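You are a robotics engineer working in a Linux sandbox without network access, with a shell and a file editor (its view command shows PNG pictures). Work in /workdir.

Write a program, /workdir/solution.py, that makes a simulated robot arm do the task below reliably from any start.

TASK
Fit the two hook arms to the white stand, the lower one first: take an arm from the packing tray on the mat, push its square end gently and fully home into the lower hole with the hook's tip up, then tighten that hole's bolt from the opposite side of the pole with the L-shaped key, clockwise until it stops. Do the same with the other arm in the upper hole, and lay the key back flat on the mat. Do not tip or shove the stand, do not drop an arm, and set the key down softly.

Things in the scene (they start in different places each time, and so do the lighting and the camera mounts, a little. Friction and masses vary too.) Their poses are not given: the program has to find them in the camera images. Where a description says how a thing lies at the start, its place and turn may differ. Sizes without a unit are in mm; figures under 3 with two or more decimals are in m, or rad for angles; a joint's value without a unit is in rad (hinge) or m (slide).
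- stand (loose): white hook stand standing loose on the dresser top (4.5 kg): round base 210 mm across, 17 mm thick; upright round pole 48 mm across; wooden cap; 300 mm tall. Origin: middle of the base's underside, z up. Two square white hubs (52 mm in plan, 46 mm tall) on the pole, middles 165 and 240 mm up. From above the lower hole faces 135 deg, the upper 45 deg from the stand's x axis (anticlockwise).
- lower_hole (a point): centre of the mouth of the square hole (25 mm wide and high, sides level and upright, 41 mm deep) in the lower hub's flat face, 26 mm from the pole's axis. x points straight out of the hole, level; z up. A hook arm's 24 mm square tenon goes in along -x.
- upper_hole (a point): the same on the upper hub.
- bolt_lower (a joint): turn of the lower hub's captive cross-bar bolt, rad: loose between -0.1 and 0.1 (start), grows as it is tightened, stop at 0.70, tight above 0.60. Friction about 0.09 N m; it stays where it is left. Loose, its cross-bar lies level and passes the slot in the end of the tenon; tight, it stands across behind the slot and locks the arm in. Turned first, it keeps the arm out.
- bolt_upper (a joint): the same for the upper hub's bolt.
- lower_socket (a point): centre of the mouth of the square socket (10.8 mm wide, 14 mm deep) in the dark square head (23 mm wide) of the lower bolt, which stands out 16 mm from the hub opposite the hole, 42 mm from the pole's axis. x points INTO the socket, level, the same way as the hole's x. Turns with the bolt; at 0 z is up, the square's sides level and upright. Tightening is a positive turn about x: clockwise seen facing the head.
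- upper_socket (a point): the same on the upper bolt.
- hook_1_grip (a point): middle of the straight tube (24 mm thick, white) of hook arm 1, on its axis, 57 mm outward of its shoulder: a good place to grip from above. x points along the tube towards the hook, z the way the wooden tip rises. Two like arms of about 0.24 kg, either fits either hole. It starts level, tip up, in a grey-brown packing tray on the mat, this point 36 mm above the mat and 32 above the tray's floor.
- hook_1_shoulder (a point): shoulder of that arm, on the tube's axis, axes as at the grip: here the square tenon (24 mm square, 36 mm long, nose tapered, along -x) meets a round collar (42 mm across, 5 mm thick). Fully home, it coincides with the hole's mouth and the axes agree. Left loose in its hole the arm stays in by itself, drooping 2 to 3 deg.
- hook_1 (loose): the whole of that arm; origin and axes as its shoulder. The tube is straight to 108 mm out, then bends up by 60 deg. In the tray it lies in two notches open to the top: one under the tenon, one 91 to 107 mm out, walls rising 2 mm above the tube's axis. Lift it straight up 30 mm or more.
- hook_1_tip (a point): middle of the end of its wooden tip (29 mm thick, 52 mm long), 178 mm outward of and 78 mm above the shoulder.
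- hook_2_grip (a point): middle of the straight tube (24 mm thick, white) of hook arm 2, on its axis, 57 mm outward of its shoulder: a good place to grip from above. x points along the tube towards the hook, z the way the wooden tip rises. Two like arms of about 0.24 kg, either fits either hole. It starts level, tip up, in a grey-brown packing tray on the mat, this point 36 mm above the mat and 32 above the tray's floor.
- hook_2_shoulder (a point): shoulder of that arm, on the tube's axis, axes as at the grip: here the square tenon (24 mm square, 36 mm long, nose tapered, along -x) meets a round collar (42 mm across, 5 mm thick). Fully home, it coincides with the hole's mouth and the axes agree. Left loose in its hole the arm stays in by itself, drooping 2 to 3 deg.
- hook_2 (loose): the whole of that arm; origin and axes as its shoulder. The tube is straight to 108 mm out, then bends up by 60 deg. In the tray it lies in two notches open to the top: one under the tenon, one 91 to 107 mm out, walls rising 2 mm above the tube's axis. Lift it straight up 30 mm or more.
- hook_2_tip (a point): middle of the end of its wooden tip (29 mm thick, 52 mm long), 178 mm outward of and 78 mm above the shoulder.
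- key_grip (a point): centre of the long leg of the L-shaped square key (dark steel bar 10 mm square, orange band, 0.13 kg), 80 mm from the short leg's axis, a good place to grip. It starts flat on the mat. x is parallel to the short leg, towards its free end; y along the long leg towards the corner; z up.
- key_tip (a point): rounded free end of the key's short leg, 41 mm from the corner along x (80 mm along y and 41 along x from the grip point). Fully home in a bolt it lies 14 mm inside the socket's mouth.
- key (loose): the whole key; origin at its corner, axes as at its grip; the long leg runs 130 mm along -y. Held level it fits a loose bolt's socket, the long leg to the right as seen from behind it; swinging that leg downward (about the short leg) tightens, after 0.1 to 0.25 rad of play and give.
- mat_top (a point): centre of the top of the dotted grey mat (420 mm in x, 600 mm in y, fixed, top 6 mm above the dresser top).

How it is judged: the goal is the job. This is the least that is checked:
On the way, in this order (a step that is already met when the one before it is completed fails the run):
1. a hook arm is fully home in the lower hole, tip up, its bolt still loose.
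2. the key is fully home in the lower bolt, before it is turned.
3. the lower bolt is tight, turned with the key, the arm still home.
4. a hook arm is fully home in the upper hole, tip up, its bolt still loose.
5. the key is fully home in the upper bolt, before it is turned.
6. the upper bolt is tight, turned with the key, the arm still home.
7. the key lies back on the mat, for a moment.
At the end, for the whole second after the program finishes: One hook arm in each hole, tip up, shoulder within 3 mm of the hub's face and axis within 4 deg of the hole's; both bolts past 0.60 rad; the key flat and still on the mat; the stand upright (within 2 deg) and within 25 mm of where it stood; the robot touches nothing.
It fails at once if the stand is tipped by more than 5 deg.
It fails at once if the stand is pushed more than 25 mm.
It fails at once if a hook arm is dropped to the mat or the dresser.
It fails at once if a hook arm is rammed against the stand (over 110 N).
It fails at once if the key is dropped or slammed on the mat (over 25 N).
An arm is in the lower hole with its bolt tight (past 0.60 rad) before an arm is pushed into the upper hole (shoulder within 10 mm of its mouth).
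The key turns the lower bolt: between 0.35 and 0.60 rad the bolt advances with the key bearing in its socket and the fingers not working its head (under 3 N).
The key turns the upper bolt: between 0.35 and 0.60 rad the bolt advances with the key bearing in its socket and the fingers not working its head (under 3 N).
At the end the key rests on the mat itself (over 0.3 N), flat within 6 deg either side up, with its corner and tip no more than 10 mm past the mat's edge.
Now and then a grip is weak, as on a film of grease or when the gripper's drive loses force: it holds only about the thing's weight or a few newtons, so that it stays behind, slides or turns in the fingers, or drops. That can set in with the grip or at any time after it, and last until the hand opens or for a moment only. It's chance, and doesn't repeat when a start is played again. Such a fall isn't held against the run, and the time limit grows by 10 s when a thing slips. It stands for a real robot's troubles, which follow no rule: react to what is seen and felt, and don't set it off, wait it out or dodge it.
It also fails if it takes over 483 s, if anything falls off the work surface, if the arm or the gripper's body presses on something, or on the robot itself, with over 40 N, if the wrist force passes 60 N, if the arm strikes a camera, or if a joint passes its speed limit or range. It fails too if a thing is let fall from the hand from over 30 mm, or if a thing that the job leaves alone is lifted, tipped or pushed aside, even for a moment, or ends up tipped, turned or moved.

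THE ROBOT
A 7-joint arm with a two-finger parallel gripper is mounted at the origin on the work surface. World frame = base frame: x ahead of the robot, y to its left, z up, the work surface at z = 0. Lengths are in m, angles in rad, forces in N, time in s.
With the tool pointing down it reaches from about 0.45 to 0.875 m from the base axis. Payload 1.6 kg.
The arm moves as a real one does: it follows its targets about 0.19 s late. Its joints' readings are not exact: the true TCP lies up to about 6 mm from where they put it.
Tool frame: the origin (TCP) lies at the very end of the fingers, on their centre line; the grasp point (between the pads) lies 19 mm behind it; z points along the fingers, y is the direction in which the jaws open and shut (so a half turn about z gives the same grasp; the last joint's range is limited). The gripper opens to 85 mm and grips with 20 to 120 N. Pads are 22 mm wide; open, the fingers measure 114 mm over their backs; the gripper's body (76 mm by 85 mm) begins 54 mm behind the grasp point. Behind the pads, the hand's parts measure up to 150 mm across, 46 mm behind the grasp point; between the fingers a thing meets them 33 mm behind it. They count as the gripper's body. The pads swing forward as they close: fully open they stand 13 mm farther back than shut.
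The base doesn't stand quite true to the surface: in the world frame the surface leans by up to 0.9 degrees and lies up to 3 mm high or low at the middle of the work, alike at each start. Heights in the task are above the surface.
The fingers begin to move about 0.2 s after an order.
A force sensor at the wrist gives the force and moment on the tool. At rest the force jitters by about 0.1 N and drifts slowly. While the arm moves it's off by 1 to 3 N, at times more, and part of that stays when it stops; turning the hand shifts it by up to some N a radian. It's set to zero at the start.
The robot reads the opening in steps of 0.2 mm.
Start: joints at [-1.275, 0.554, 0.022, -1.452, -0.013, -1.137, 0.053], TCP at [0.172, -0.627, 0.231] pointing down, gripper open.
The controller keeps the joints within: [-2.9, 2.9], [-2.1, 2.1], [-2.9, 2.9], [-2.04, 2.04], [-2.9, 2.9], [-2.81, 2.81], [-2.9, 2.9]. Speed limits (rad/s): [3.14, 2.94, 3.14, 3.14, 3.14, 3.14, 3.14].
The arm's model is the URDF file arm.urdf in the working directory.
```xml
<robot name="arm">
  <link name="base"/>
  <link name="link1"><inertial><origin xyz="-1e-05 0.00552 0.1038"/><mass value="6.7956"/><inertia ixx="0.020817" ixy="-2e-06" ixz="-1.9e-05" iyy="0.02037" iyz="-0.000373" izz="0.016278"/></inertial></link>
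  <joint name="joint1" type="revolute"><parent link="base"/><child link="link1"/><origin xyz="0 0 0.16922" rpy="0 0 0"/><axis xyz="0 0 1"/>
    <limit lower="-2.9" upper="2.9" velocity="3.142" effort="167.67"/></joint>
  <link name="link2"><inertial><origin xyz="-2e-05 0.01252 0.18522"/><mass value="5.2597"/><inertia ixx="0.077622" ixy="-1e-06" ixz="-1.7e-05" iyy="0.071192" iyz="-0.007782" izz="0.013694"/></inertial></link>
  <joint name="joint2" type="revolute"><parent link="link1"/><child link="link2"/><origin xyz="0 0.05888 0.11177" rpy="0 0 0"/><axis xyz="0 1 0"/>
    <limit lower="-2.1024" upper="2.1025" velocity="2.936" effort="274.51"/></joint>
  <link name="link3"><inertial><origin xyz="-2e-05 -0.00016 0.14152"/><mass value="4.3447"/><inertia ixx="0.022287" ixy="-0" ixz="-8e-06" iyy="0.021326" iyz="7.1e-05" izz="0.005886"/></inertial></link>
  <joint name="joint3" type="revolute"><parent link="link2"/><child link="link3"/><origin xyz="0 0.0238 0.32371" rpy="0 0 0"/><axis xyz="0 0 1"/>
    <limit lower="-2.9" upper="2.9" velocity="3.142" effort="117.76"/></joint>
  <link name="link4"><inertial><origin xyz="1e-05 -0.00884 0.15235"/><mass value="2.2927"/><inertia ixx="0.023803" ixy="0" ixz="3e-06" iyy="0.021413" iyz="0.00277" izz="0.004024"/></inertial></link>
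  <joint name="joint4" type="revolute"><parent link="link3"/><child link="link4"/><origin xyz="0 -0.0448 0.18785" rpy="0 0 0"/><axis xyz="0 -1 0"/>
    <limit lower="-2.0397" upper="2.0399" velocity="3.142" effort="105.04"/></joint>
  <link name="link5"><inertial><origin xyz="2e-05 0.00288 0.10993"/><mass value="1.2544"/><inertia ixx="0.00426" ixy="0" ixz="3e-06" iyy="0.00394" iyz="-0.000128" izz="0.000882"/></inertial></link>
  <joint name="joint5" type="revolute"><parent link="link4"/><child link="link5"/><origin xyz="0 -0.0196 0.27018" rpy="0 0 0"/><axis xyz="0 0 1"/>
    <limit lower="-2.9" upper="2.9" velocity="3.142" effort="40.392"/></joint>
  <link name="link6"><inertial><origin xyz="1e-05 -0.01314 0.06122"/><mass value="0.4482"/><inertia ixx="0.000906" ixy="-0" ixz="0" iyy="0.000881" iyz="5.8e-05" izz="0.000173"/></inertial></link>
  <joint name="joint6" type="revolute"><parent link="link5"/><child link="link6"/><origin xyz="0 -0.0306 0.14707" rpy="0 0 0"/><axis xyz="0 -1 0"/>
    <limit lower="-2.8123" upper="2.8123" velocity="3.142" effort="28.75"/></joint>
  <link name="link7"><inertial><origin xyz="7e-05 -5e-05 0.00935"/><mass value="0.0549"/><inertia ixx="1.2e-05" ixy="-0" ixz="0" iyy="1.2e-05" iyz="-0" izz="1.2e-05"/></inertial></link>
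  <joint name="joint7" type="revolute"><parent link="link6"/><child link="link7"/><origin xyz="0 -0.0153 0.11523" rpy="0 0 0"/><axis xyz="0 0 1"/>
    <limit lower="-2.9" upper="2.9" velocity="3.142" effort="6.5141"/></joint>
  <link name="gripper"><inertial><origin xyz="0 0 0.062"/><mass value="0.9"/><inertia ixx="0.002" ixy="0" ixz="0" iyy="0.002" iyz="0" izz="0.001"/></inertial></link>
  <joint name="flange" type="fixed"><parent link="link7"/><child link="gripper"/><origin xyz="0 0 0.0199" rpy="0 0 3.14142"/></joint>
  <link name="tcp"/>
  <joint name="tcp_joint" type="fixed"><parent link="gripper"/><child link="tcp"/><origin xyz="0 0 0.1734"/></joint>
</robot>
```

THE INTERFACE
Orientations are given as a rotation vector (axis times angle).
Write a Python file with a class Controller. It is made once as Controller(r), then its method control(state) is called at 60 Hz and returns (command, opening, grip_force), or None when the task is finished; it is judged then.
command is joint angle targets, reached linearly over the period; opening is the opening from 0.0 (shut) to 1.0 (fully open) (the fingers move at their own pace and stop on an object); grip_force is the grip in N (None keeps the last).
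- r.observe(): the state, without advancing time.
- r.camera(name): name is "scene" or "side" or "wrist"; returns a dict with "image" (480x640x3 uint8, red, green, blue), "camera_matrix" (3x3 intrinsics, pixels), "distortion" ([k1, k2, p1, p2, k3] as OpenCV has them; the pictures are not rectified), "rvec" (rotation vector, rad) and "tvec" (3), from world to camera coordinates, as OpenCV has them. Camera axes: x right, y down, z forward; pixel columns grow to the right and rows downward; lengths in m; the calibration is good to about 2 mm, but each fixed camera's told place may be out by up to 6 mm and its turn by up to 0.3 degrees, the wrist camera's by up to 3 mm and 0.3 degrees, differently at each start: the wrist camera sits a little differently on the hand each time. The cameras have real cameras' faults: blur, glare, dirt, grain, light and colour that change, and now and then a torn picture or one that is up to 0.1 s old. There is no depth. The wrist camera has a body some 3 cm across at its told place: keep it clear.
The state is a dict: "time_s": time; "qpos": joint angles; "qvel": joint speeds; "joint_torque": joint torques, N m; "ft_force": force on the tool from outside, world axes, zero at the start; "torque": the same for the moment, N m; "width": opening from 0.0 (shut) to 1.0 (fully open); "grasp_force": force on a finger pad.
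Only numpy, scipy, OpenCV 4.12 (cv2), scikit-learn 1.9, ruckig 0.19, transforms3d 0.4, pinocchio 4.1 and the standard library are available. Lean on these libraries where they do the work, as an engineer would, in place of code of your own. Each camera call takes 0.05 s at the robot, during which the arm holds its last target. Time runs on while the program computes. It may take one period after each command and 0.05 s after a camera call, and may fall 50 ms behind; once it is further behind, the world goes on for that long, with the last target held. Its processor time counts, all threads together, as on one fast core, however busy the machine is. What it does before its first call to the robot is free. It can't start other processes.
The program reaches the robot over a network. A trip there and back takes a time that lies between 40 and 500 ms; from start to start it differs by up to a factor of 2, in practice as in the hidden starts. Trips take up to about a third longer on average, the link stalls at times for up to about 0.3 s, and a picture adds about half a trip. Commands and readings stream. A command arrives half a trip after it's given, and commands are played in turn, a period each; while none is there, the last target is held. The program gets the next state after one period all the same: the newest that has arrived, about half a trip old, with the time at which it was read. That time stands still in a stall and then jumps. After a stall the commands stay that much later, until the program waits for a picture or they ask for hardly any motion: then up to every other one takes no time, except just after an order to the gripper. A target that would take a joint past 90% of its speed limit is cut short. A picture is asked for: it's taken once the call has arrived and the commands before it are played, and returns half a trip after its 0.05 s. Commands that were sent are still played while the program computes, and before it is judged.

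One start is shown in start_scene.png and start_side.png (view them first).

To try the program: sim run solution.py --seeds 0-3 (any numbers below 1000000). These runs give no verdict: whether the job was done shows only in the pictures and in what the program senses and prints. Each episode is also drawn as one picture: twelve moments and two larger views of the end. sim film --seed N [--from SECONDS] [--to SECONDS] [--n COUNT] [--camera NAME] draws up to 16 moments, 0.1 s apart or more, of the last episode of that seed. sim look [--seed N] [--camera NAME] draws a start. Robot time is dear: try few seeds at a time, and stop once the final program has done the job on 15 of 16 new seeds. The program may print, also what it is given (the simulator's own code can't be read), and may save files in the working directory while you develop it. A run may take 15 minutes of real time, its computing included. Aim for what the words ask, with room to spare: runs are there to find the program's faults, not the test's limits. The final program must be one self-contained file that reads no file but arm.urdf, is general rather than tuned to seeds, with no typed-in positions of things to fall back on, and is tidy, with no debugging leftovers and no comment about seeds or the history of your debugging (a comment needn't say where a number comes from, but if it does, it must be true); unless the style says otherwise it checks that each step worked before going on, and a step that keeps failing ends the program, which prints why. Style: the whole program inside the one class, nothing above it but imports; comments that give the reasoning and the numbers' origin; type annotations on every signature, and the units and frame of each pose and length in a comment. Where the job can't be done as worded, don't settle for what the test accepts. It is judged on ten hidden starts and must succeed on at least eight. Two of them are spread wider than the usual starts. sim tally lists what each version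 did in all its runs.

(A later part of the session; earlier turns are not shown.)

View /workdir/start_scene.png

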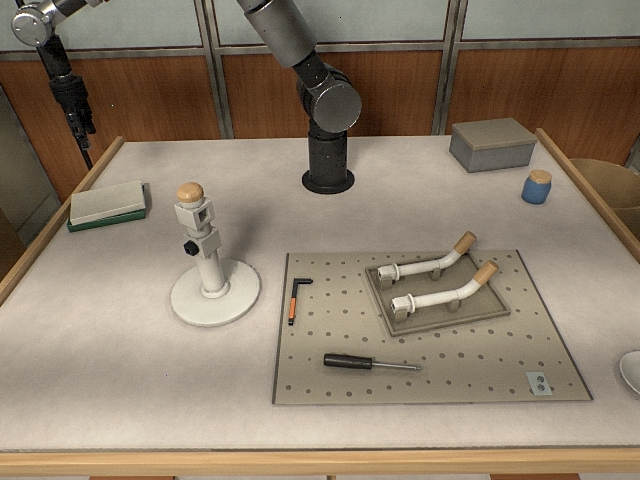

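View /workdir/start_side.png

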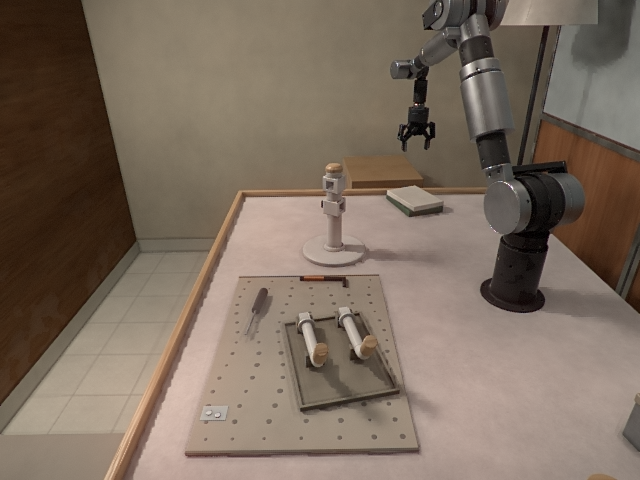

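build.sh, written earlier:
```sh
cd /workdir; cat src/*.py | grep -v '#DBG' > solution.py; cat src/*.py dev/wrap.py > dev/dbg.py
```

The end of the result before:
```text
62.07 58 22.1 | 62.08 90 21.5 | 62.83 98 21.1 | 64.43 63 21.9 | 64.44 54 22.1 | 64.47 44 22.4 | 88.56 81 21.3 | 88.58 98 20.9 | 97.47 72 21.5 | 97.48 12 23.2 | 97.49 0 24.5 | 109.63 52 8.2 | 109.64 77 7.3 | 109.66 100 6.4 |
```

```bash
cd /workdir; cat > dev/v2.py <<'E'
from util import *
import cProfile,pstats
def sets():
    l,p=pickle.load(open('data/p1.pkl','rb')); s=Controller(None)
    V=[s.make_view(c['name'],c,c['q'],g) for c,g in zip(p,[.085]*11+[0,.0255])]
    st,h1,h2,k=s.things
    for th,a in zip(s.things,[(.535,-.259,0,0),(.57,.223,.042,80),(.472,.24,.042,80),(.469,.019,.011,88)]): th.pose=s.pose(*a[:3],rz=np.radians(a[3]))
    yield s,V,[(v,th) for v in V[:2] for th in s.things]+[(v,st) for v in V[3:7]]+[(v,h) for v in V[7:10] for h in (h1,h2)]+[(V[i],k) for i in (10,12)],[V[12]]
    d,s,V=load('2178792'); at(d,s,11)
    yield s,V,[(V[i],s.things[j]) for i,j in d['extra']['survey'][0]]+[(V[11],s.things[1]),(V[11],s.things[2]),(V[16],s.key)],[V[9],V[10]]
if __name__=='__main__':
  for s,V,S,pads in sets():
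    wood=s.hooks[0].shape[-1]
    for h in s.hooks: h.shape[-1].edges=np.zeros((0,6))
    s.calibrate(S,[])
    print(s.joint_error*1e3,s.camera_error['wrist']*1e3,*[show(t.pose) for t in s.things],sep='\n')
    for v,th in S: print(v.name,th.name,round(s.support([v],th,th.pose),2),s.between(th.pose,s.fit([v],th,th.pose,[.003]*3+[1e-5]*3))[:3]*1e3)
    for v in pads+[V[3]]:
        T=s.tool_pose(v.joints); print('pads',v.gap,s.between(T,s.fit([v],Record(shape=s.hand_shape(v.gap)),T,[.002,.002,1e-5]+[1e-5]*3,(10,6,4,3)))[:3]*1e3)
    bend=s.pose(0.108, 0, 0.0432, ry=-np.pi/3) @ s.pose(z=-0.0432); I=np.eye(4)
    def part(th,name,parts,frame,spread):
        vs=[v for v,t in S if t is th and v.name=='wrist']; T=th.pose@frame; keep=th.shape; th.shape=[Record(**{**vars(p),'half':p.half*.9}) for p in keep]
        r=Record(shape=parts+[s.box(I,(0,.5),(0,.5),(0,.5),drawn=False)]); P=s.fit(vs,r,T,spread,(8,5,3,2)); print(name,s.between(T,P)*1e3,s.support(vs,r,P).round(2)); th.shape=keep
    for h in s.hooks:
        part(h,'woodside',[s.rod(I,(18,62),29)],bend,[1e-5,.003,.003,1e-5,.03,.03])
        part(h,'woodstart',[s.rod(I,(15,62),29,[15],False)],bend,[.003]+[1e-5]*5)
        part(h,'woodend',[s.rod(I,(15,65),29,[65],False)],bend,[.003]+[1e-5]*5)
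        part(h,'collar',[s.rod(I,(0,5),42,[0,5])],I,[.003]*3+[1e-5]*3)
        part(h,'tube',[s.rod(I,(5,108),24)],I,[1e-5,.003,.003,1e-5,.03,.03])
        part(h,'nose',[s.box(I,(-36,-36),(-10,10),(-10,10),solid=False)],I,[.003]+[1e-5]*5)
    for x in (-5,59,117,130): part(s.key,'key%d'%x,[s.box(I,(x,x),(-5,5),(-5,5),solid=False)],s.pose(rz=-np.pi/2),[.003]+[1e-5]*5)
    part(s.key,'keyend',[s.box(I,(36,36),(-5,5),(-5,5),solid=False)],I,[.003]+[1e-5]*5)
    for w in (206,208,210): part(s.stand,'base%d'%w,[s.rod(I,(0,14),w,[14],False)],s.pose(ry=-np.pi/2),[.005]*3+[1e-5]*3)
  cProfile.run('s.find(V[:2],s.key,s.key.rests);s.calibrate(S,pads)','/tmp/pr'); pstats.Stats('/tmp/pr').sort_stats('cumtime').print_stats(14)
E
export OMP_NUM_THREADS=1; python3 dev/v2.py
```

```text
[-0.03  2.3  -0.57 -2.98 -3.78 -1.18 -0.53]
[ 2.54  0.63  2.5   8.08  1.19 -1.36 -4.3 ]
[ 534.8  -259.35   -1.97   -0.      0.4     0.  ]
[570.37 222.86  42.21   0.61  -0.22  80.17]
[471.67 239.6   42.08   1.37  -0.04  80.36]
[468.76  18.65  10.36   0.31  -1.25  88.05]
scene the stand 0.8 [0.52 0.23 0.05]
scene a hook arm 0.82 [-0.64 -0.18  0.14]
scene a hook arm 0.76 [-0.78  0.09  0.08]
scene the key 0.82 [ 0.44 -0.18 -0.49]
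side the stand 0.76 [ 0.16 -0.98  1.41]
side a hook arm 0.67 [-0.74 -0.79 -3.16]
side a hook arm 0.79 [-0.37  0.17 -1.21]
side the key 0.63 [0.48 0.68 0.38]
wrist the stand 0.65 [-0.34 -0.39  0.59]
wrist the stand 0.68 [ 0.09 -0.19 -0.02]
wrist the stand 0.69 [0.24 0.3  0.2 ]
wrist the stand 0.72 [-0.38  0.49  0.5 ]
wrist a hook arm 0.84 [0.52 0.25 0.58]
wrist a hook arm 0.83 [ 0.14 -0.05 -0.12]
wrist a hook arm 0.81 [ 0.36 -0.14  0.97]
wrist a hook arm 0.77 [-0.05 -0.17  0.29]
wrist a hook arm 0.75 [-0.24  0.17 -0.23]
wrist a hook arm 0.77 [-0.3   1.06 -0.94]
wrist the key 0.67 [ 0.05  0.32 -0.78]
wrist the key 0.87 [-0.1  -0.06  0.06]
pads 0.0255 [-1.85 -0.28  0.  ]
pads 0.085 [ 0.13 -0.59  0.  ]
woodside [-0.    0.3   0.17  0.    0.66  0.54] 0.74
woodstart [ 2.69  0.   -0.   -0.    0.   -0.  ] 0.38
woodend [ 1.27 -0.   -0.    0.    0.   -0.  ] 0.17
collar [-0.85  0.2  -1.7   0.    0.    0.  ] 0.77
tube [-0.    0.1   0.09 -0.   -1.71 -2.35] 0.93
nose [-0.81  0.    0.    0.    0.   -0.  ] 0.61
woodside [-0.    0.43  0.72  0.   -3.87  2.32] 0.18
woodstart [ 4.26 -0.   -0.    0.    0.    0.  ] 0.47
woodend [ 0.  0.  0. -0. -0. -0.] 0.0
collar [-0.39  0.49 -0.79 -0.    0.    0.  ] 0.76
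tube [ 0.   -0.06  0.15 -0.   -1.13 -1.16] 0.9
nose [-0.86 -0.   -0.   -0.    0.    0.  ] 0.76
key-5 [ 0.06  0.   -0.   -0.   -0.   -0.  ] 0.6
key59 [-0.21 -0.    0.    0.   -0.   -0.  ] 0.54
key117 [-0.02 -0.    0.   -0.   -0.    0.  ] 0.25
key130 [ 0.02 -0.    0.    0.   -0.   -0.  ] 0.45
keyend [-0.48  0.   -0.   -0.   -0.    0.  ] 0.21
base206 [-2.91 -0.08 -0.34 -0.    0.    0.  ] 0.53
base208 [-4.18 -0.16  0.2   0.   -0.    0.  ] 0.79
base210 [-5.8  -0.01  0.46 -0.   -0.    0.  ] 0.8
[ 0.67  1.98  0.56 -2.28 -1.67 -0.25 -1.03]
[ 1.41 -3.68  0.75 -7.45 -4.46 -4.19 -2.47]
[ 566.19 -251.     -1.69    0.33    0.21   -7.  ]
[466.64 194.93  44.9    0.84   0.12  64.85]
[556.57 152.66  43.49   0.84  -0.05  64.76]
[453.66  24.26  10.48  -0.    -0.35  81.11]
scene the stand 0.79 [0.65 1.2  0.45]
scene a hook arm 0.73 [-0.84  0.37 -0.56]
scene a hook arm 0.73 [-0.76  0.33 -0.83]
scene the key 0.84 [0.68 0.01 0.34]
side the stand 0.79 [-0.41  1.45  0.39]
side a hook arm 0.74 [-0.7  -0.41 -1.27]
side a hook arm 0.65 [ 0.1  -0.53 -0.12]
side the key 0.62 [-0.2  -0.24 -0.2 ]
wrist the stand 0.69 [ 0.2   0.02 -0.06]
wrist the stand 0.7 [-0.78  0.31 -0.74]
wrist the stand 0.64 [-0.5  -0.36 -0.37]
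wrist the stand 0.79 [ 0.08 -0.3  -0.53]
wrist the key 0.81 [ 0.08 -0.88  1.56]
wrist the key 0.89 [ 0.12 -0.21  0.04]
wrist a hook arm 0.79 [-0.06  0.34 -0.52]
wrist a hook arm 0.79 [ 0.08 -0.29  0.15]
wrist a hook arm 0.85 [0.55 0.2  1.58]
wrist a hook arm 0.82 [0.29 0.22 1.21]
wrist a hook arm 0.72 [ 2.19 -0.26  1.17]
wrist a hook arm 0.72 [ 0.42 -0.29 -0.51]
wrist the key 0.79 [-0.03  0.28 -0.21]
pads 0.03826791569086651 [-1.18  0.55  0.  ]
pads 0.03826791569086651 [0.1  0.24 0.  ]
pads 0.08492037470725994 [0.52 0.98 0.  ]
woodside [-0.   -0.02  0.02  0.   -0.7   3.73] 0.88
woodstart [ 2.31 -0.   -0.   -0.    0.   -0.  ] 0.68
woodend [ 0.46  0.   -0.   -0.    0.   -0.  ] 0.57
collar [-0.66  0.5  -1.69 -0.    0.    0.  ] 0.63
tube [ 0.    0.14 -0.13  0.   -7.19 -3.63] 0.95
nose [-0.63 -0.   -0.   -0.   -0.    0.  ] 0.68
woodside [-0.   -0.23 -0.51  0.   -0.92  3.9 ] 0.88
woodstart [ 1.57 -0.   -0.   -0.    0.   -0.  ] 0.8
woodend [-0.08  0.   -0.   -0.    0.    0.  ] 0.6
collar [-0.8  -0.15 -1.64 -0.    0.    0.  ] 0.69
tube [ 0.   -0.01  0.03 -0.   -1.79  0.71] 0.92
nose [-0.6 -0.  -0.   0.  -0.   0. ] 0.52
key-5 [ 0.13 -0.    0.   -0.    0.    0.  ] 0.66
key59 [ 0.57  0.   -0.   -0.    0.    0.  ] 0.62
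key117 [ 0.64 -0.   -0.   -0.    0.   -0.  ] 0.51
key130 [-0.16 -0.    0.   -0.   -0.   -0.  ] 0.56
keyend [-0.31 -0.   -0.    0.    0.   -0.  ] 0.39
base206 [ 1.87 -0.23 -0.03 -0.   -0.   -0.  ] 0.86
base208 [-0.6  -0.35  0.03 -0.   -0.   -0.  ] 0.87
base210 [-2.91 -0.39  0.01 -0.   -0.   -0.  ] 0.8
0.032 0.038 0.066 0.057 0.065 0.174 0.082 0.077 0.054 0.060 0.106 0.079 0.105 the key
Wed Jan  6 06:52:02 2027    /tmp/pr

         5638282 function calls in 14.449 seconds

   Ordered by: cumulative time
   List reduced from 173 to 14 due to restriction <14>

   ncalls  tottime  percall  cumtime  percall filename:lineno(function)
        1    0.000    0.000   14.449   14.449 {built-in method builtins.exec}
        1    0.000    0.000   14.448   14.448 <string>:1(<module>)
     1893    0.075    0.000   12.952    0.007 /workdir/dev/dbg.py:305(search)
        1    0.007    0.007    9.301    9.301 /workdir/dev/dbg.py:398(calibrate)
       21    0.005    0.000    8.531    0.406 /workdir/dev/dbg.py:389(spot)
     2808    0.170    0.000    7.632    0.003 /workdir/dev/dbg.py:273(edges_in)
     5382    0.027    0.000    6.055    0.001 {built-in method builtins.sum}
     5130    0.012    0.000    5.933    0.001 /workdir/dev/dbg.py:312(<genexpr>)
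     2565    3.776    0.001    5.921    0.002 /workdir/dev/dbg.py:286(scores)
        1    0.021    0.021    5.147    5.147 /workdir/dev/dbg.py:461(find)
     2808    0.379    0.000    3.516    0.001 /workdir/dev/dbg.py:204(outline)
     2820    0.078    0.000    3.497    0.001 /workdir/dev/dbg.py:169(hand_shape)
    25380    1.167    0.000    3.405    0.000 /workdir/dev/dbg.py:101(box)
    14052    1.746    0.000    2.479    0.000 /workdir/dev/dbg.py:186(hidden)
```

```bash
cd /workdir; cat > dev/p3.py <<'E'
    def run(s):
        yield from s.line(P(z=.17)@s.fk(s.q),1.2)
        yield from s.go(P(.6,.1,.4,rx=np.pi)); g=np.random.default_rng(1); Ts=[]
        while len(Ts)<26:
            x,y,z=g.uniform([.45,0,.15],[.78,.4,.3]); yaw=g.uniform(-2.3,2.6); T=P(x,y,z,rz=yaw)@P(ry=g.uniform(-.2,.55),rx=g.uniform(-.4,.4))@P(rx=np.pi)
            az=np.arctan2(y,x); q=s.ik(T,np.array([az,.5,0,-1.5,0,-1.1,az-yaw]))
            c=T@[.082,0,-.143,1]; d=T@[-.25,0,.97,0]; h=c-d*c[2]/d[2]
            if q is not None and -1.95<q[3]<-.4 and abs(q[6])<2.8 and abs(q[4])<1.5 and .45<h[0]<.72 and 0<h[1]<.42: Ts.append((yaw,T))
        for _,T in sorted(Ts,key=lambda a:a[0]):
            yield from s.go(T); yield from s.wait(.1); yield from s.pic('v')
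E
(sed '/def run/,$d; s/p1.pkl/p3.pkl/; s/print(q.round(2));//' dev/p1.py | sed 's/^         q=np.clip/        q=np.clip/'; cat dev/p3.py) > dev/p3r.py; sim run dev/p3r.py --seeds 2
cat > dev/a3.py <<'E'
from util import *
from scipy.optimize import least_squares
from sklearn.cluster import DBSCAN
l,p=pickle.load(open('data/p3.pkl','rb')); d,s,V0=load('2178792')
V=[s.make_view('wrist',c,c['q'],0) for c in p]; obs=[]
for i,(c,v) in enumerate(zip(p,V)):
    g=cv2.GaussianBlur(c['image'].mean(2).astype('f4'),(0,0),1); bg=cv2.medianBlur(g.astype('u1'),51); r=1-g/(bg+1e-3)
    n,lb,st,ce=cv2.connectedComponentsWithStats(np.uint8(r>.13)); C=s.camera_pose(v)
    for k in range(1,n):
        x,y,w,h,a=st[k]
        if a<25 or a>900 or a/(w*h)<.68 or max(w,h)>1.7*min(w,h) or x<3 or y<3 or x+w>637 or (y+h>305 and not 170<x<400) or y+h>470: continue
        ray=C[:3,:3]@np.linalg.solve(v.matrix,[*ce[k],1]); X=C[:3,3]+ray*(.006-C[2,3])/ray[2]; obs.append((i,*ce[k],*X))
obs=np.array(obs); lab=DBSCAN(.005,min_samples=4).fit_predict(obs[:,3:5]); obs=obs[lab>=0]; lab=lab[lab>=0]; N=lab.max()+1; vi=obs[:,0].astype(int); print(len(obs),N)
s.joint_error[:]=0
M=[np.linalg.inv(s.tool_pose(v.joints))@v.told for v in V]; G=[pin.computeGeneralizedGravity(s.model,s.data,v.joints).copy() for v in V]; K=V[0].matrix
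JP=[s.model.jointPlacements[j].copy() for j in range(1,8)]
groups=dict(off=[.004]*7,mount=[.003]*3+[.01]*3,f=[.01],sag=[1e-4,1e-4,3e-4,3e-4,1e-3,1e-3,1e-3],k=[.05],pp=[.01,.01],gear=[.002]*7,link=[5e-4]*21,tw=[1e-3]*21,sin=[1e-3]*14)
def res(x,use):
    P={};i=0
    for k,sg in groups.items():
        P[k]=np.zeros(len(sg))
        if k in use: P[k]=x[i:i+len(sg)]*sg; i+=len(sg)
    for j in range(7): s.model.jointPlacements[j+1]=JP[j]*pin.SE3(pin.exp3(P['tw'][3*j:3*j+3]),P['link'][3*j:3*j+3])
    C=np.array([s.nudged(s.tool_pose(v.joints*(1+P['gear'])+P['off']-P['sag']*g+P['sin'][:7]*np.sin(v.joints)+P['sin'][7:]*np.cos(v.joints))@m,P['mount']) for v,m,g in zip(V,M,G)])[vi]
    u=(obs[:,1:3]-K[:2,2])/K[0,0]/(1+P['f'])-P['pp']; u=u*(1-P['k']*(u**2).sum(1,keepdims=True))
    r=np.einsum('nij,nj->ni',C[:,:3,:3],np.c_[u,np.ones(len(u))]); r/=np.linalg.norm(r,axis=1)[:,None]
    A=np.eye(3)-r[:,:,None]*r[:,None]; A*=W[:,None,None]; AA=np.zeros((N,3,3))+1e-9*np.eye(3); b=np.zeros((N,3)); np.add.at(AA,lab,A); np.add.at(b,lab,np.einsum('nij,nj->ni',A,C[:,:3,3]))
    X=np.linalg.solve(AA,b[...,None])[...,0]; L=np.einsum('nji,nj->ni',C[:,:3,:3],X[lab]-C[:,:3,3]); res.P=P; res.e=(L[:,:2]/L[:,2:]-u)*K[0,0]
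    return np.r_[(res.e*W[:,None]).ravel()/.3,x]
W=np.ones(len(obs))
for use in ['off mount f sag k pp']*3+['mount','off mount','off mount f','off mount f sag','off mount f k','off mount f pp','off mount f sag k pp','off mount f sag k pp gear','off mount f sag k pp link','off mount f sag k pp tw','off mount f sag k pp sin']:
    u=use.split(); r=least_squares(res,np.zeros(sum(len(groups[k]) for k in u)),args=(u,),loss='soft_l1',max_nfev=15); res(r.x,u); e=np.linalg.norm(res.e,axis=1)
    if len(u)==6: W=np.where(e<3.5*np.median(e),1,1e-3)
    print(use,np.median(e).round(3),{k:res.P[k]*1e3 for k in u})
E
python3 dev/a3.py
```

```text
seed 2: ran (64.5 s, 0.11 s of it while the program computed)
  peaks (forces smoothed over 0.04 s; joint_speed as a share of its limit): {'wrist_N': 2.19, 'joint_speed': 0.5}
seed 2 drawn, picture: /workdir/pics/film_6_2.png
1 run
657 71
off mount f sag k pp 0.111 {'off': array([-0.  ,  5.22,  0.68, -2.71, -3.65, -2.05, -1.03]), 'mount': array([ 0.01, -1.71, -0.43, -0.24, -0.09, -7.83]), 'f': array([-0.34]), 'sag': array([ 0.  , -0.  , -0.02, -0.02, -0.16, -0.12, -0.  ]), 'k': array([-0.3]), 'pp': array([-0.16,  0.46])}
off mount f sag k pp 0.109 {'off': array([-0.  ,  4.85,  0.69, -2.88, -3.64, -1.9 , -0.98]), 'mount': array([ 0.  , -1.75, -0.35, -0.25, -0.04, -7.86]), 'f': array([-0.45]), 'sag': array([ 0.  , -0.  , -0.01, -0.01, -0.19, -0.09,  0.  ]), 'k': array([-0.35]), 'pp': array([-0.15,  0.4 ])}
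off mount f sag k pp 0.109 {'off': array([ 0.  ,  4.8 ,  0.68, -2.85, -3.62, -1.9 , -0.97]), 'mount': array([-0.  , -1.73, -0.41, -0.29, -0.03, -7.88]), 'f': array([-0.36]), 'sag': array([ 0.  , -0.  , -0.  , -0.01, -0.21, -0.12, -0.  ]), 'k': array([-0.3]), 'pp': array([-0.15,  0.44])}
mount 0.762 {'mount': array([ -0.25,  -2.92,  -0.11,  -1.54,   1.45, -10.6 ])}
off mount 0.109 {'off': array([-0.  ,  4.74,  0.67, -2.86, -3.73, -1.87, -0.96]), 'mount': array([ 0.01, -1.81, -0.4 ,  0.07,  0.06, -7.91])}
off mount f 0.112 {'off': array([ 0.  ,  4.54,  0.63, -2.92, -3.74, -1.86, -0.92]), 'mount': array([ 0.01, -1.8 , -0.16,  0.08,  0.07, -7.93]), 'f': array([-0.7])}
off mount f sag 0.11 {'off': array([-0.  ,  4.85,  0.65, -2.8 , -3.65, -1.85, -0.96]), 'mount': array([ 0.01, -1.78, -0.27,  0.06,  0.07, -7.9 ]), 'f': array([-0.66]), 'sag': array([-0.  , -0.  , -0.01, -0.  , -0.16, -0.08, -0.  ])}
off mount f k 0.112 {'off': array([-0.  ,  4.52,  0.63, -2.93, -3.74, -1.86, -0.92]), 'mount': array([ 0.01, -1.81, -0.15,  0.08,  0.07, -7.93]), 'f': array([-0.69]), 'k': array([-0.07])}
off mount f pp 0.11 {'off': array([ 0.  ,  4.67,  0.65, -2.87, -3.74, -1.89, -0.95]), 'mount': array([ 0.  , -1.77, -0.26, -0.2 ,  0.01, -7.91]), 'f': array([-0.46]), 'pp': array([-0.09,  0.39])}
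off mount f sag k pp 0.109 {'off': array([-0.  ,  4.82,  0.68, -2.84, -3.62, -1.9 , -0.98]), 'mount': array([-0.  , -1.73, -0.4 , -0.26, -0.01, -7.88]), 'f': array([-0.38]), 'sag': array([ 0.  , -0.  , -0.  , -0.01, -0.21, -0.12,  0.  ]), 'k': array([-0.24]), 'pp': array([-0.12,  0.42])}
off mount f sag k pp gear 0.107 {'off': array([-0.  ,  4.45,  0.65, -2.26, -3.55, -2.17, -0.97]), 'mount': array([ 0.  , -1.77, -0.35, -0.22, -0.01, -7.88]), 'f': array([-0.45]), 'sag': array([ 0.  , -0.01,  0.  ,  0.02, -0.36, -0.2 ,  0.  ]), 'k': array([-0.19]), 'pp': array([-0.12,  0.36]), 'gear': array([ 0.31,  0.48, -0.  ,  0.19, -0.31, -0.09,  0.04])}
off mount f sag k pp link 0.108 {'off': array([ 0.  ,  4.57,  0.69, -2.84, -3.61, -1.9 , -1.01]), 'mount': array([ 0.01, -1.76, -0.32, -0.19, -0.01, -7.87]), 'f': array([-0.62]), 'sag': array([ 0.  , -0.  ,  0.  ,  0.  , -0.2 , -0.14, -0.  ]), 'k': array([-0.29]), 'pp': array([-0.1 ,  0.28]), 'link': array([ 0.  ,  0.  ,  0.  ,  0.14,  0.01,  0.  ,  0.02,  0.01,  0.01,  0.02,  0.01,  0.01,  0.06,  0.01, -0.03,  0.01, -0.02, -0.03,  0.04, -0.02,  0.  ])}
off mount f sag k pp tw 0.106 {'off': array([-0.  ,  4.62,  0.8 , -2.53, -3.07, -1.83, -0.97]), 'mount': array([ 0.02, -1.77, -0.3 , -0.21, -0.05, -7.82]), 'f': array([-0.54]), 'sag': array([-0.  , -0.  ,  0.02,  0.01, -0.2 , -0.11, -0.  ]), 'k': array([-0.29]), 'pp': array([-0.09,  0.3 ]), 'tw': array([ 0.  , -0.  ,  0.  , -0.36,  0.19,  0.04,  0.03,  0.16,  0.05, -0.06,  0.13,  0.04, -0.04, -0.17, -0.15, -0.07,  0.1 , -0.19,  0.12, -0.04, -0.06])}
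off mount f sag k pp sin 0.108 {'off': array([-0.  ,  4.39,  0.63, -2.89, -3.57, -1.68, -0.98]), 'mount': array([-0.  , -1.77, -0.3 , -0.21,  0.01, -7.89]), 'f': array([-0.56]), 'sag': array([ 0.  ,  0.  ,  0.  ,  0.02, -0.26, -0.26,  0.  ]), 'k': array([-0.25]), 'pp': array([-0.1 ,  0.32]), 'sin': array([ 0.19, -0.11,  0.  , -0.21, -0.15,  0.21,  0.08, -0.37, -0.11,  0.04,  0.09, -0.04, -0.32,  0.08])}
```

```bash
cd /workdir; python3 - <<'E'
s=open('src/20_vision.py').read()
a=s.index('    def spot('); b=s.index('    def warm_spots(')
s=s[:a]+'''    def turned(self, thing: Record, pose: Array, turn: Sequence[float]) -> Array:
        """The pose after a turn (rotation vector, world axes, rad) about the thing's middle."""
        middle = self.mapped(pose, thing.middle)
        return self.nudged(np.eye(4), np.r_[middle, turn]) @ self.pose(*-middle) @ pose

    def locate(self, views: list[Record], thing: Record, guess: Array) -> Array:
        """The pose (world frame) of a thing that lies as guessed, within 15 mm and 0.15 rad."""
        poses = [self.turned(thing, guess, turn * self.table[:3, 2]) for turn in self.grid(0.025, 0.15)]
        shifts = self.grid(0.0015, 0.015, 0.015) @ self.table[:3, :2].T
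        return self.fit(views, thing, self.search(views, thing, poses, shifts)[1], thing.play)

    @staticmethod
    def dot_rays(view: Record) -> Array:
        """Rays (camera frame, z = 1) through the middles of small dark ellipses: the mat's dots."""
        ground = cv2.morphologyEx(view.grey, cv2.MORPH_CLOSE,
                                  np.ones((41, 41) if view.name == "wrist" else (11, 11)))
        shade = 1 - view.grey / (ground + 0.01)
        _, _, stats, _ = cv2.connectedComponentsWithStats(np.uint8(shade > 0.15))
        rays = []
        for x, y, width, height, area in stats[1:]:
            if min(x, y, 640 - x - width, 480 - y - height) < 4 or not 5 <= area < 1200:
                continue
            # Cut again at half the dot's own depth, so that uneven light doesn't shift it.
            patch = view.grey[y - 3:y + height + 3, x - 3:x + width + 3]
            rim = np.concatenate([patch[0], patch[-1], patch[:, 0], patch[:, -1]])
            depth = np.median(rim) - patch.min()
            if rim.min() <= patch.min() + 0.6 * depth or max(width, height) > 2.5 * min(width, height):
                continue
            moments = cv2.moments(np.clip((np.median(rim) - patch) / depth - 0.35, 0, 0.3))
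            pixel = x - 3 + moments["m10"] / moments["m00"], y - 3 + moments["m01"] / moments["m00"]
            rays.append(np.linalg.solve(view.matrix, [*pixel, 1]))
        return np.reshape(rays, (-1, 3))

    def calibrate(self, views: list[Record]) -> None:
        """Fit joint zeros, camera mounts and the table's plane so all views agree on the dots.

        The dots' places are unknown, but each must come out the same from every view.
        """
        rays = [self.dot_rays(view) for view in views]
        source = np.repeat(np.arange(len(views)), [len(each) for each in rays])
        rays = np.vstack(rays)
        # Priors (m, rad) from the task's bounds: joints; scene, side, wrist camera; table.
        spread = np.r_[[0.003] * 7, [0.004] * 12, [0.002] * 3, [0.005] * 3, 0.008, 0.01, 0.01]

        def on_mat(errors: Array) -> tuple[Array, Array]:
            """Adopt the errors (in priors); gives the dots (table frame, m) and their depths."""
            errors = errors * spread
            self.joint_error = errors[:7]
            self.camera_error = dict(zip(self.camera_error, errors[7:25].reshape(3, 6)))
            self.table = self.pose(0, 0, *errors[25:])
            cameras = np.linalg.inv(self.table) @ np.array([self.camera_pose(v) for v in views])
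            eyes = cameras[source, :3, 3]
            slopes = np.einsum("nij,nj->ni", cameras[source, :3, :3], rays)
            depths = (self.MAT - eyes[:, 2:]) / slopes[:, 2:]
            return (eyes + depths * slopes)[:, :2], depths

        def misses(errors: Array, members: Array) -> Array:
            """Each sighting's miss from its dot's mean, in units of 0.2 px, and the priors'."""
            dots, depths = on_mat(errors)
            weights = members / depths ** 2
            means = weights.T @ dots / weights.sum(0)[:, None]
            return np.r_[((dots - members @ means) / depths)[members.any(1)].ravel() / 4e-4, errors]

        errors = np.zeros(len(spread))
        # Dots lie some 45 mm apart, so sightings within 10 mm are of the same one.
        for radius, scale in ((0.01, 10), (0.004, 3), (0.002, 1.5)):
            labels = DBSCAN(radius, min_samples=3).fit_predict(on_mat(errors)[0])
            if labels.max() < 20:
                raise self.Setback("too few of the mat's dots can be seen to calibrate")
            members = labels[:, None] == np.arange(labels.max() + 1)
            errors = least_squares(misses, errors, args=(members,), loss="cauchy", f_scale=scale,
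                                   max_nfev=15).x
        miss = np.median(abs(misses(errors, members)))
        self.say('cal', miss * .2, np.bincount(source[members.any(1)]), errors*spread*1e3)  #DBG
        if miss > 3:
            raise self.Setback("the views of the mat's dots disagree")

'''+s[b:]
s=s.replace('focal = np.diag(view.matrix)[:2] * (1 + self.camera_error[view.name][6])','focal = np.diag(view.matrix)[:2]')
s=s.replace("        zoom = ((pixels - view.matrix[:2, 2]) * found.normals).sum(1)\n","").replace("pull), zoom, miss]","pull), miss]").replace("normal[:6, 7]","normal[:6, 6]").replace("(8x8) of a match in a world twist of the thing, zoom, and","(7x7) of a match in a world twist of the thing and")
s=s.replace("gap=gap,\n                      warm=warm,","hand=self.hand_shape(gap),\n                      grey=grey, warm=warm,").replace("self.hand_shape(view.gap)","view.hand")
s=s.replace('''        others = [(other.shape, other.pose) for other in self.things
                  if other is not thing and other.pose is not None]
        others.append((view.hand, self.tool_pose(view.joints)))
''','''        others = [(other.shape, other.pose) for other in self.things
                  if other is not thing and other.pose is not None]
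        others.append((view.hand, self.tool_pose(view.joints)))
        # To save time, the fixed cameras' views mind only what is within 0.2 m of the thing.
        others = [other for other in others if view.name == "wrist"
                  or np.linalg.norm((other[1] - pose)[:2, 3]) < 0.2]
''')
s=s.replace('''        return view.ridges[layer.astype(int)[:, None] % 12, pixels[:, 1].clip(0, 479),
                           pixels[:, 0].clip(0, 639)].sum(0)''','''        return view.ridges.take(pixels[:, 1] * 640 + pixels[:, 0] + np.int32(layer % 12 * 640 * 480)[:, None], mode="clip").sum(0)''').replace("np.round(edges.pixels[:, :, None] + edges.change @ shifts.T).astype(int)","np.int32(edges.pixels[:, :, None] + 0.5 + np.tensordot(edges.change, shifts, (2, 1)))")
open('src/20_vision.py','w').write(s)
s=open('src/00_head.py').read()
s=s.replace("as Array\n","as Array\nfrom scipy.optimize import least_squares\nfrom sklearn.cluster import DBSCAN\n").replace("name: np.zeros(7)","name: np.zeros(6)").replace("        self.bolts = [","        self.table = np.eye(4)\n        self.bolts = [").replace("    RATE","    MAT = 0.006\n    RATE",1)
open('src/00_head.py','w').write(s)
E
sh build.sh; cat > dev/v3.py <<'E'
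from util import *
d,s,V=load('2178792'); at(d,s,11)
l,p=pickle.load(open('data/p3.pkl','rb')); W=[s.make_view('wrist',c,c['q'],0) for c in p]
def state():
    C=s.camera_pose(V[4]); X=C@s.pose(z=.23)
    q=[x[1] for x in d['log'] if x[0]['time_s']>159][0]
    return np.array([(np.linalg.inv(T)@X)[:3,3] for T in [s.tool_pose(V[12].joints),s.tool_pose(V[17].joints),s.tool_pose(q)]])*1e3
s.calibrate(V[:2]+W); ref=state()
for vs in [V[3:11],V[3:11]+W[:26:9],V[3:11]+W[4:26:10],V[3:11]+W[2:26:11]]:
    t=time.time(); s.calibrate(V[:2]+vs); print((state()-ref).ravel(),time.time()-t)
s.calibrate(V[:2]+W+V[3:11])
S=[(V[i],s.things[j]) for i,j in d['extra']['survey'][0]]+[(V[11],s.things[1]),(V[11],s.things[2]),(V[16],s.key)]
for h in s.hooks: h.shape[-1].edges=np.zeros((0,6))
for th in s.things:
    th.pose=s.fit([v for v,t in S if t is th and v.name=='wrist'],th,th.pose,[.01]*3+[.03]*3,(10,8,6,4,3,2,2)); print(show(np.linalg.inv(s.table)@th.pose))
for v,th in S: print(v.name,th.name,round(s.support([v],th,th.pose),2),s.between(th.pose,s.fit([v],th,th.pose,[.003]*3+[1e-5]*3))[:3]*1e3)
bend=s.pose(0.108, 0, 0.0432, ry=-np.pi/3) @ s.pose(z=-0.0432); I=np.eye(4)
def part(th,name,parts,frame,spread):
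    vs=[v for v,t in S if t is th and v.name=='wrist']; T=th.pose@frame; keep=th.shape; th.shape=[Record(**{**vars(p),'half':p.half*.9}) for p in keep]
    r=Record(shape=parts+[s.box(I,(0,.5),(0,.5),(0,.5),drawn=False)]); P=s.fit(vs,r,T,spread,(8,5,3,2)); print(name,s.between(T,P)*1e3,s.support(vs,r,P).round(2),s.search(vs,r,[P],np.zeros((1,3)))[0].round(3)); th.shape=keep
for h in s.hooks:
    part(h,'woodside',[s.rod(I,(18,62),29)],bend,[1e-5,.003,.003,1e-5,.03,.03])
    part(h,'woodstart',[s.rod(I,(15,62),29,[15],False)],bend,[.003]+[1e-5]*5)
    part(h,'woodend',[s.rod(I,(15,65),29,[65],False)],bend,[.003]+[1e-5]*5)
    for w in (40,41,42): part(h,'collar%d'%w,[s.rod(I,(0,5),w,[0,5])],I,[.003]*3+[1e-5]*3)
    part(h,'tube',[s.rod(I,(5,108),24)],I,[1e-5,.003,.003,1e-5,.03,.03])
    part(h,'seam',[s.rod(I,(5,108),24,[108],False)],I,[.003]+[1e-5]*5)
    part(h,'nose',[s.box(I,(-36,-36),(-10,10),(-10,10),solid=False)],I,[.003]+[1e-5]*5)
for x in (-5,59,117,130): part(s.key,'key%d'%x,[s.box(I,(x,x),(-5,5),(-5,5),solid=False)],s.pose(rz=-np.pi/2),[.003]+[1e-5]*5)
part(s.key,'keyend',[s.box(I,(36,36),(-5,5),(-5,5),solid=False)],I,[.003]+[1e-5]*5)
for w in (206,208,210): part(s.stand,'base%d'%w,[s.rod(I,(0,14),w,[14],False)],s.pose(ry=-np.pi/2),[.005]*3+[1e-5]*3)
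qs=lambda t:[x[0]['qpos'] for x in d['log'] if x[0]['time_s']>t][0]
ims=[]
for th,ts,i in [(s.hooks[0],(61.4,62.2),12),(s.key,(109,109.8),17)]:
    P=th.pose
    for t in ts:
        G=np.linalg.inv(s.tool_pose(qs(t)))@P; p=s.tool_pose(V[i].joints)@G; print('G',show(G))
        for vs in (V[i:i+1],V[i+1:i+3],V[i:i+3]): print(s.between(p,s.fit(vs,th,p,[.002]*3+[.002]*3))*1e3,s.between(p,s.fit(vs,th,p,[.002]*3+[.03]*3))*1e3)
        ims.append(overlay(s,V[i],img(d,i),[(th,p)],1.5))
tile(ims,2)
E
OMP_NUM_THREADS=1 python3 dev/v3.py
```

View /workdir/m.png

```text
 cal 0.052 [51 32 22 29 19 41 29 35 21 21 26 25 32 14 20 27 17 22 36 23 29 23 30 32 17 24 17 38] [ 0.03  5.04  0.54 -2.68 -3.74 -1.85 -1.44 -0.23 -0.05 -3.9   1.03 -4.28  3.45  3.43 -2.94  1.21  2.13  3.99 -2.88  0.08 -1.83 -0.36 -0.03 -0.16 -7.49  3.23  4.64  9.78]
 cal 0.057 [36 21 26 23  8  0 17 21 13 20] [-0.34  5.87  1.63 -2.07 -3.98 -2.17 -1.34 -0.03  0.88 -3.61  1.64 -4.13  2.86  3.04 -2.95  0.95  1.74  4.15 -3.66  0.05 -1.62 -0.42  0.42 -0.28 -7.36  3.24  4.82 10.36]
[ 0.03 -0.26 -0.17 -0.04 -0.07 -0.15 -0.17 -0.04 -0.29] 0.23488521575927734
 cal 0.061 [42 23 26 24  8  0 17 21 14 27 21 23 29] [-0.23  5.84  1.23 -2.16 -3.9  -2.05 -1.38 -0.15  0.91 -3.69  1.63 -4.17  3.17  3.08 -2.55  0.79  2.13  4.2  -3.32  0.08 -1.71 -0.35  0.35 -0.25 -7.38  3.08  4.51 10.24]
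[ 0.04 -0.2  -0.01 -0.04 -0.05 -0.03 -0.07 -0.01 -0.14] 0.27455615997314453
 cal 0.057 [46 29 26 24  8  0 17 21 14 26 24 17 16] [-0.07  4.59  0.85 -2.92 -3.71 -2.12 -1.38 -0.34  0.03 -3.47  1.37 -3.98  3.33  3.83 -3.16  1.2   2.03  3.8  -2.84  0.05 -1.74 -0.37  0.17 -0.13 -7.41  3.54  4.52  9.83]
[ 0.03  0.01 -0.2   0.   -0.05 -0.06 -0.03 -0.12 -0.05] 0.3389310836791992
 cal 0.058 [48 29 26 23  8  0 17 21 13 24 17 24 16] [-0.25  5.24  1.1  -2.43 -3.76 -2.06 -1.41 -0.12  0.52 -3.78  1.52 -4.2   3.29  3.45 -2.69  1.07  2.23  3.93 -3.05  0.06 -1.71 -0.4   0.23 -0.17 -7.46  3.36  4.59 10.1 ]
[ 0.02 -0.11 -0.14 -0.02 -0.04 -0.09 -0.1  -0.04 -0.16] 0.28325796127319336
 cal 0.055 [51 32 22 29 19 41 29 35 22 21 26 25 32 14 20 27 17 22 36 23 29 23 30 32 17 24 17 38 26 24  8  0 17 21 14 30] [-0.01  5.13  0.68 -2.65 -3.73 -1.93 -1.43 -0.14  0.09 -3.82  1.18 -4.31  3.42  3.46 -2.92  1.19  2.11  3.98 -3.01  0.07 -1.79 -0.37  0.05 -0.16 -7.46  3.29  4.63  9.92]
[ 563.73 -251.76    0.52    0.07   -0.08   -6.53]
[465.41 193.41  42.68   0.19   0.01  65.09]
[555.81 151.36  42.94   0.06  -0.1   65.01]
[452.67  23.09  11.3   -0.34  -0.07  81.43]
scene the stand 0.79 [0.75 0.31 0.83]
scene a hook arm 0.71 [-0.6  -0.29  0.11]
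scene a hook arm 0.72 [-0.58 -0.49 -0.01]
scene the key 0.88 [ 0.57 -0.85 -0.23]
side the stand 0.78 [0.15 1.59 0.78]
side a hook arm 0.75 [-0.43 -0.34 -0.52]
side a hook arm 0.65 [ 0.38 -0.15  0.28]
side the key 0.63 [-0.18  0.1  -0.43]
wrist the stand 0.64 [-0.02 -0.31  0.1 ]
wrist the stand 0.67 [-0.11  0.16 -0.26]
wrist the stand 0.63 [0.76 0.37 1.12]
wrist the stand 0.77 [-0.03  0.17 -0.03]
wrist the key 0.78 [ 0.11 -0.24  0.64]
wrist the key 0.87 [-0.07  0.25 -0.13]
wrist a hook arm 0.72 [-0.23 -0.55  0.54]
wrist a hook arm 0.71 [-0.01 -0.59  0.86]
wrist a hook arm 0.87 [ 0.46 -0.04  1.31]
wrist a hook arm 0.84 [0.62 0.12 1.25]
wrist a hook arm 0.8 [2.23 0.1  2.31]
wrist a hook arm 0.69 [0.6  0.38 0.27]
wrist the key 0.77 [-0.05  1.   -1.27]
woodside [ 0.    0.3  -0.39 -0.   -1.92 -0.88] 0.88 0.182
woodstart [ 2.77  0.   -0.   -0.    0.    0.  ] 0.6 0.149
woodend [ 0.41  0.   -0.   -0.    0.   -0.  ] 0.5 0.114
collar40 [-0.51  0.14 -0.04  0.    0.    0.  ] 0.69 0.152
collar41 [-0.75  0.41 -0.72  0.    0.    0.  ] 0.71 0.17
collar42 [-0.97  0.4  -1.7   0.    0.    0.  ] 0.67 0.169
tube [-0.    0.07  0.18  0.    0.28 -1.47] 0.96 0.24
seam [-0.36  0.    0.    0.   -0.    0.  ] 0.1 0.032
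nose [-1.26 -0.    0.   -0.   -0.    0.  ] 0.67 0.175
woodside [ 0.   -0.23 -0.66  0.   -1.61  2.26] 0.9 0.178
woodstart [ 1.78 -0.   -0.    0.    0.   -0.  ] 0.78 0.164
woodend [ 0.08  0.   -0.    0.    0.    0.  ] 0.55 0.122
collar40 [-0.33 -0.36  0.31 -0.    0.   -0.  ] 0.64 0.144
collar41 [-0.57 -0.11 -0.56 -0.    0.    0.  ] 0.71 0.162
collar42 [-0.92 -0.14 -1.72 -0.    0.    0.  ] 0.71 0.158
tube [ 0.   -0.02  0.03  0.   -0.23  0.31] 0.92 0.237
seam [-1.86 -0.   -0.    0.    0.   -0.  ] 0.14 0.015
nose [-1.32 -0.   -0.    0.   -0.    0.  ] 0.52 0.084
key-5 [-0.02 -0.    0.   -0.   -0.    0.  ] 0.63 0.093
key59 [ 0.07  0.   -0.    0.    0.    0.  ] 0.65 0.128
key117 [ 0.17 -0.   -0.   -0.    0.   -0.  ] 0.62 0.114
key130 [-0.83 -0.    0.   -0.   -0.   -0.  ] 0.56 0.115
keyend [-0.32 -0.   -0.    0.    0.   -0.  ] 0.39 0.056
base206 [-0.04 -0.22 -0.18 -0.    0.    0.  ] 0.85 0.142
base208 [-2.41 -0.32 -0.08 -0.   -0.    0.  ] 0.88 0.148
base210 [-4.82 -0.41 -0.   -0.   -0.   -0.  ] 0.86 0.142
G [-59.08   0.56 -16.23 179.65   0.39  -0.42]
[ 0.74 -0.11  1.49 -0.13  0.41 -1.06] [ 0.81 -0.04  1.8  -6.02  3.68 -2.01]
[-0.22 -0.2  -0.84  0.08  2.   -1.03] [-1.16  0.41 -0.02 -3.07 31.55 -6.52]
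[ 0.95 -0.14  1.33  0.07  1.13 -0.8 ] [ 0.86 -0.08  1.76  7.15 11.25 -1.08]
G [-59.18   0.48 -16.   179.66   0.38  -0.43]
[ 0.68 -0.18  1.6  -0.15  0.28 -1.23] [ 0.86 -0.11  1.95 -5.68  3.32 -2.15]
[-0.29 -0.16 -0.75  0.04  2.01 -1.05] [-1.14  0.39  0.07 -3.94 31.71 -6.39]
[ 1.   -0.22  1.52  0.08  1.1  -0.91] [ 0.68 -0.13  1.8   0.65  8.4  -1.66]
G [-79.25   0.28  -4.3  179.98   0.21 -90.4 ]
[-0.75 -1.3   4.84 -0.58  0.25 -0.49] [ -0.46  -2.26   2.89 -45.59  15.75  -3.56]
[-0.55 -0.23 -0.26 -0.17 -0.23  0.1 ] [ -0.77  -0.46  -0.51  -6.38 -39.29   4.17]
[-1.12 -0.31 -0.24  0.06 -0.39  1.32] [  0.09  -0.38  -0.05  -0.37 -17.2   -8.16]
G [-79.36   0.26  -4.03 179.99   0.2  -90.4 ]
[-0.95 -0.46  0.39 -0.07  0.02  0.25] [ -0.47  -2.35   3.   -46.49  16.32  -3.81]
[-0.57 -0.16 -0.17 -0.22 -0.22  0.12] [ -0.81  -0.47  -0.41  -6.65 -39.59   4.14]
[-1.16 -0.39 -0.05  0.04 -0.4   1.35] [  0.05  -0.47   0.13  -1.04 -18.33  -8.18]
```

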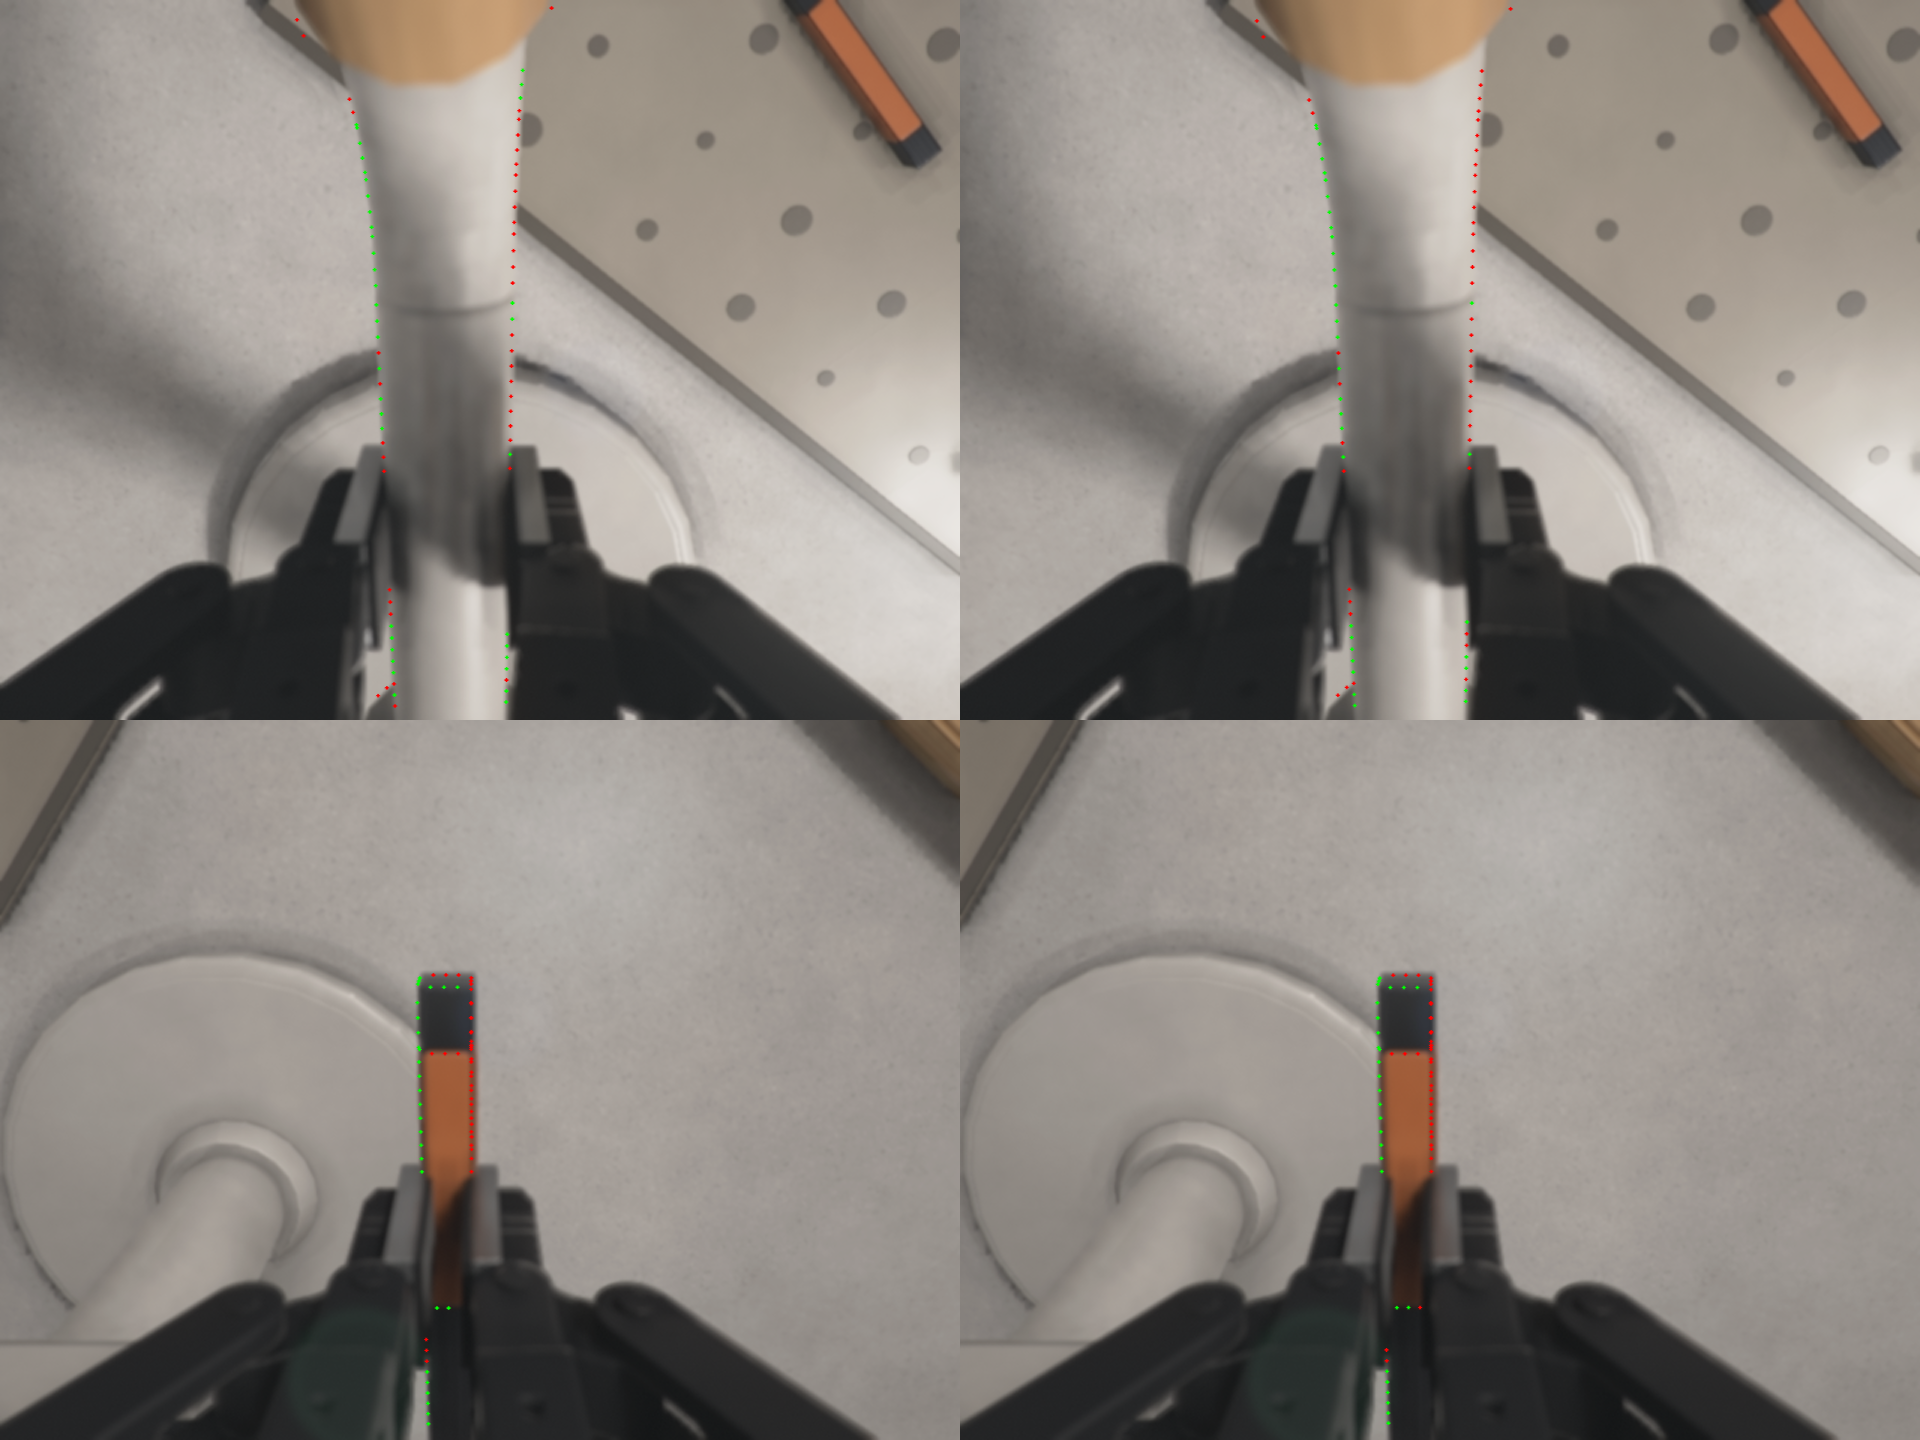

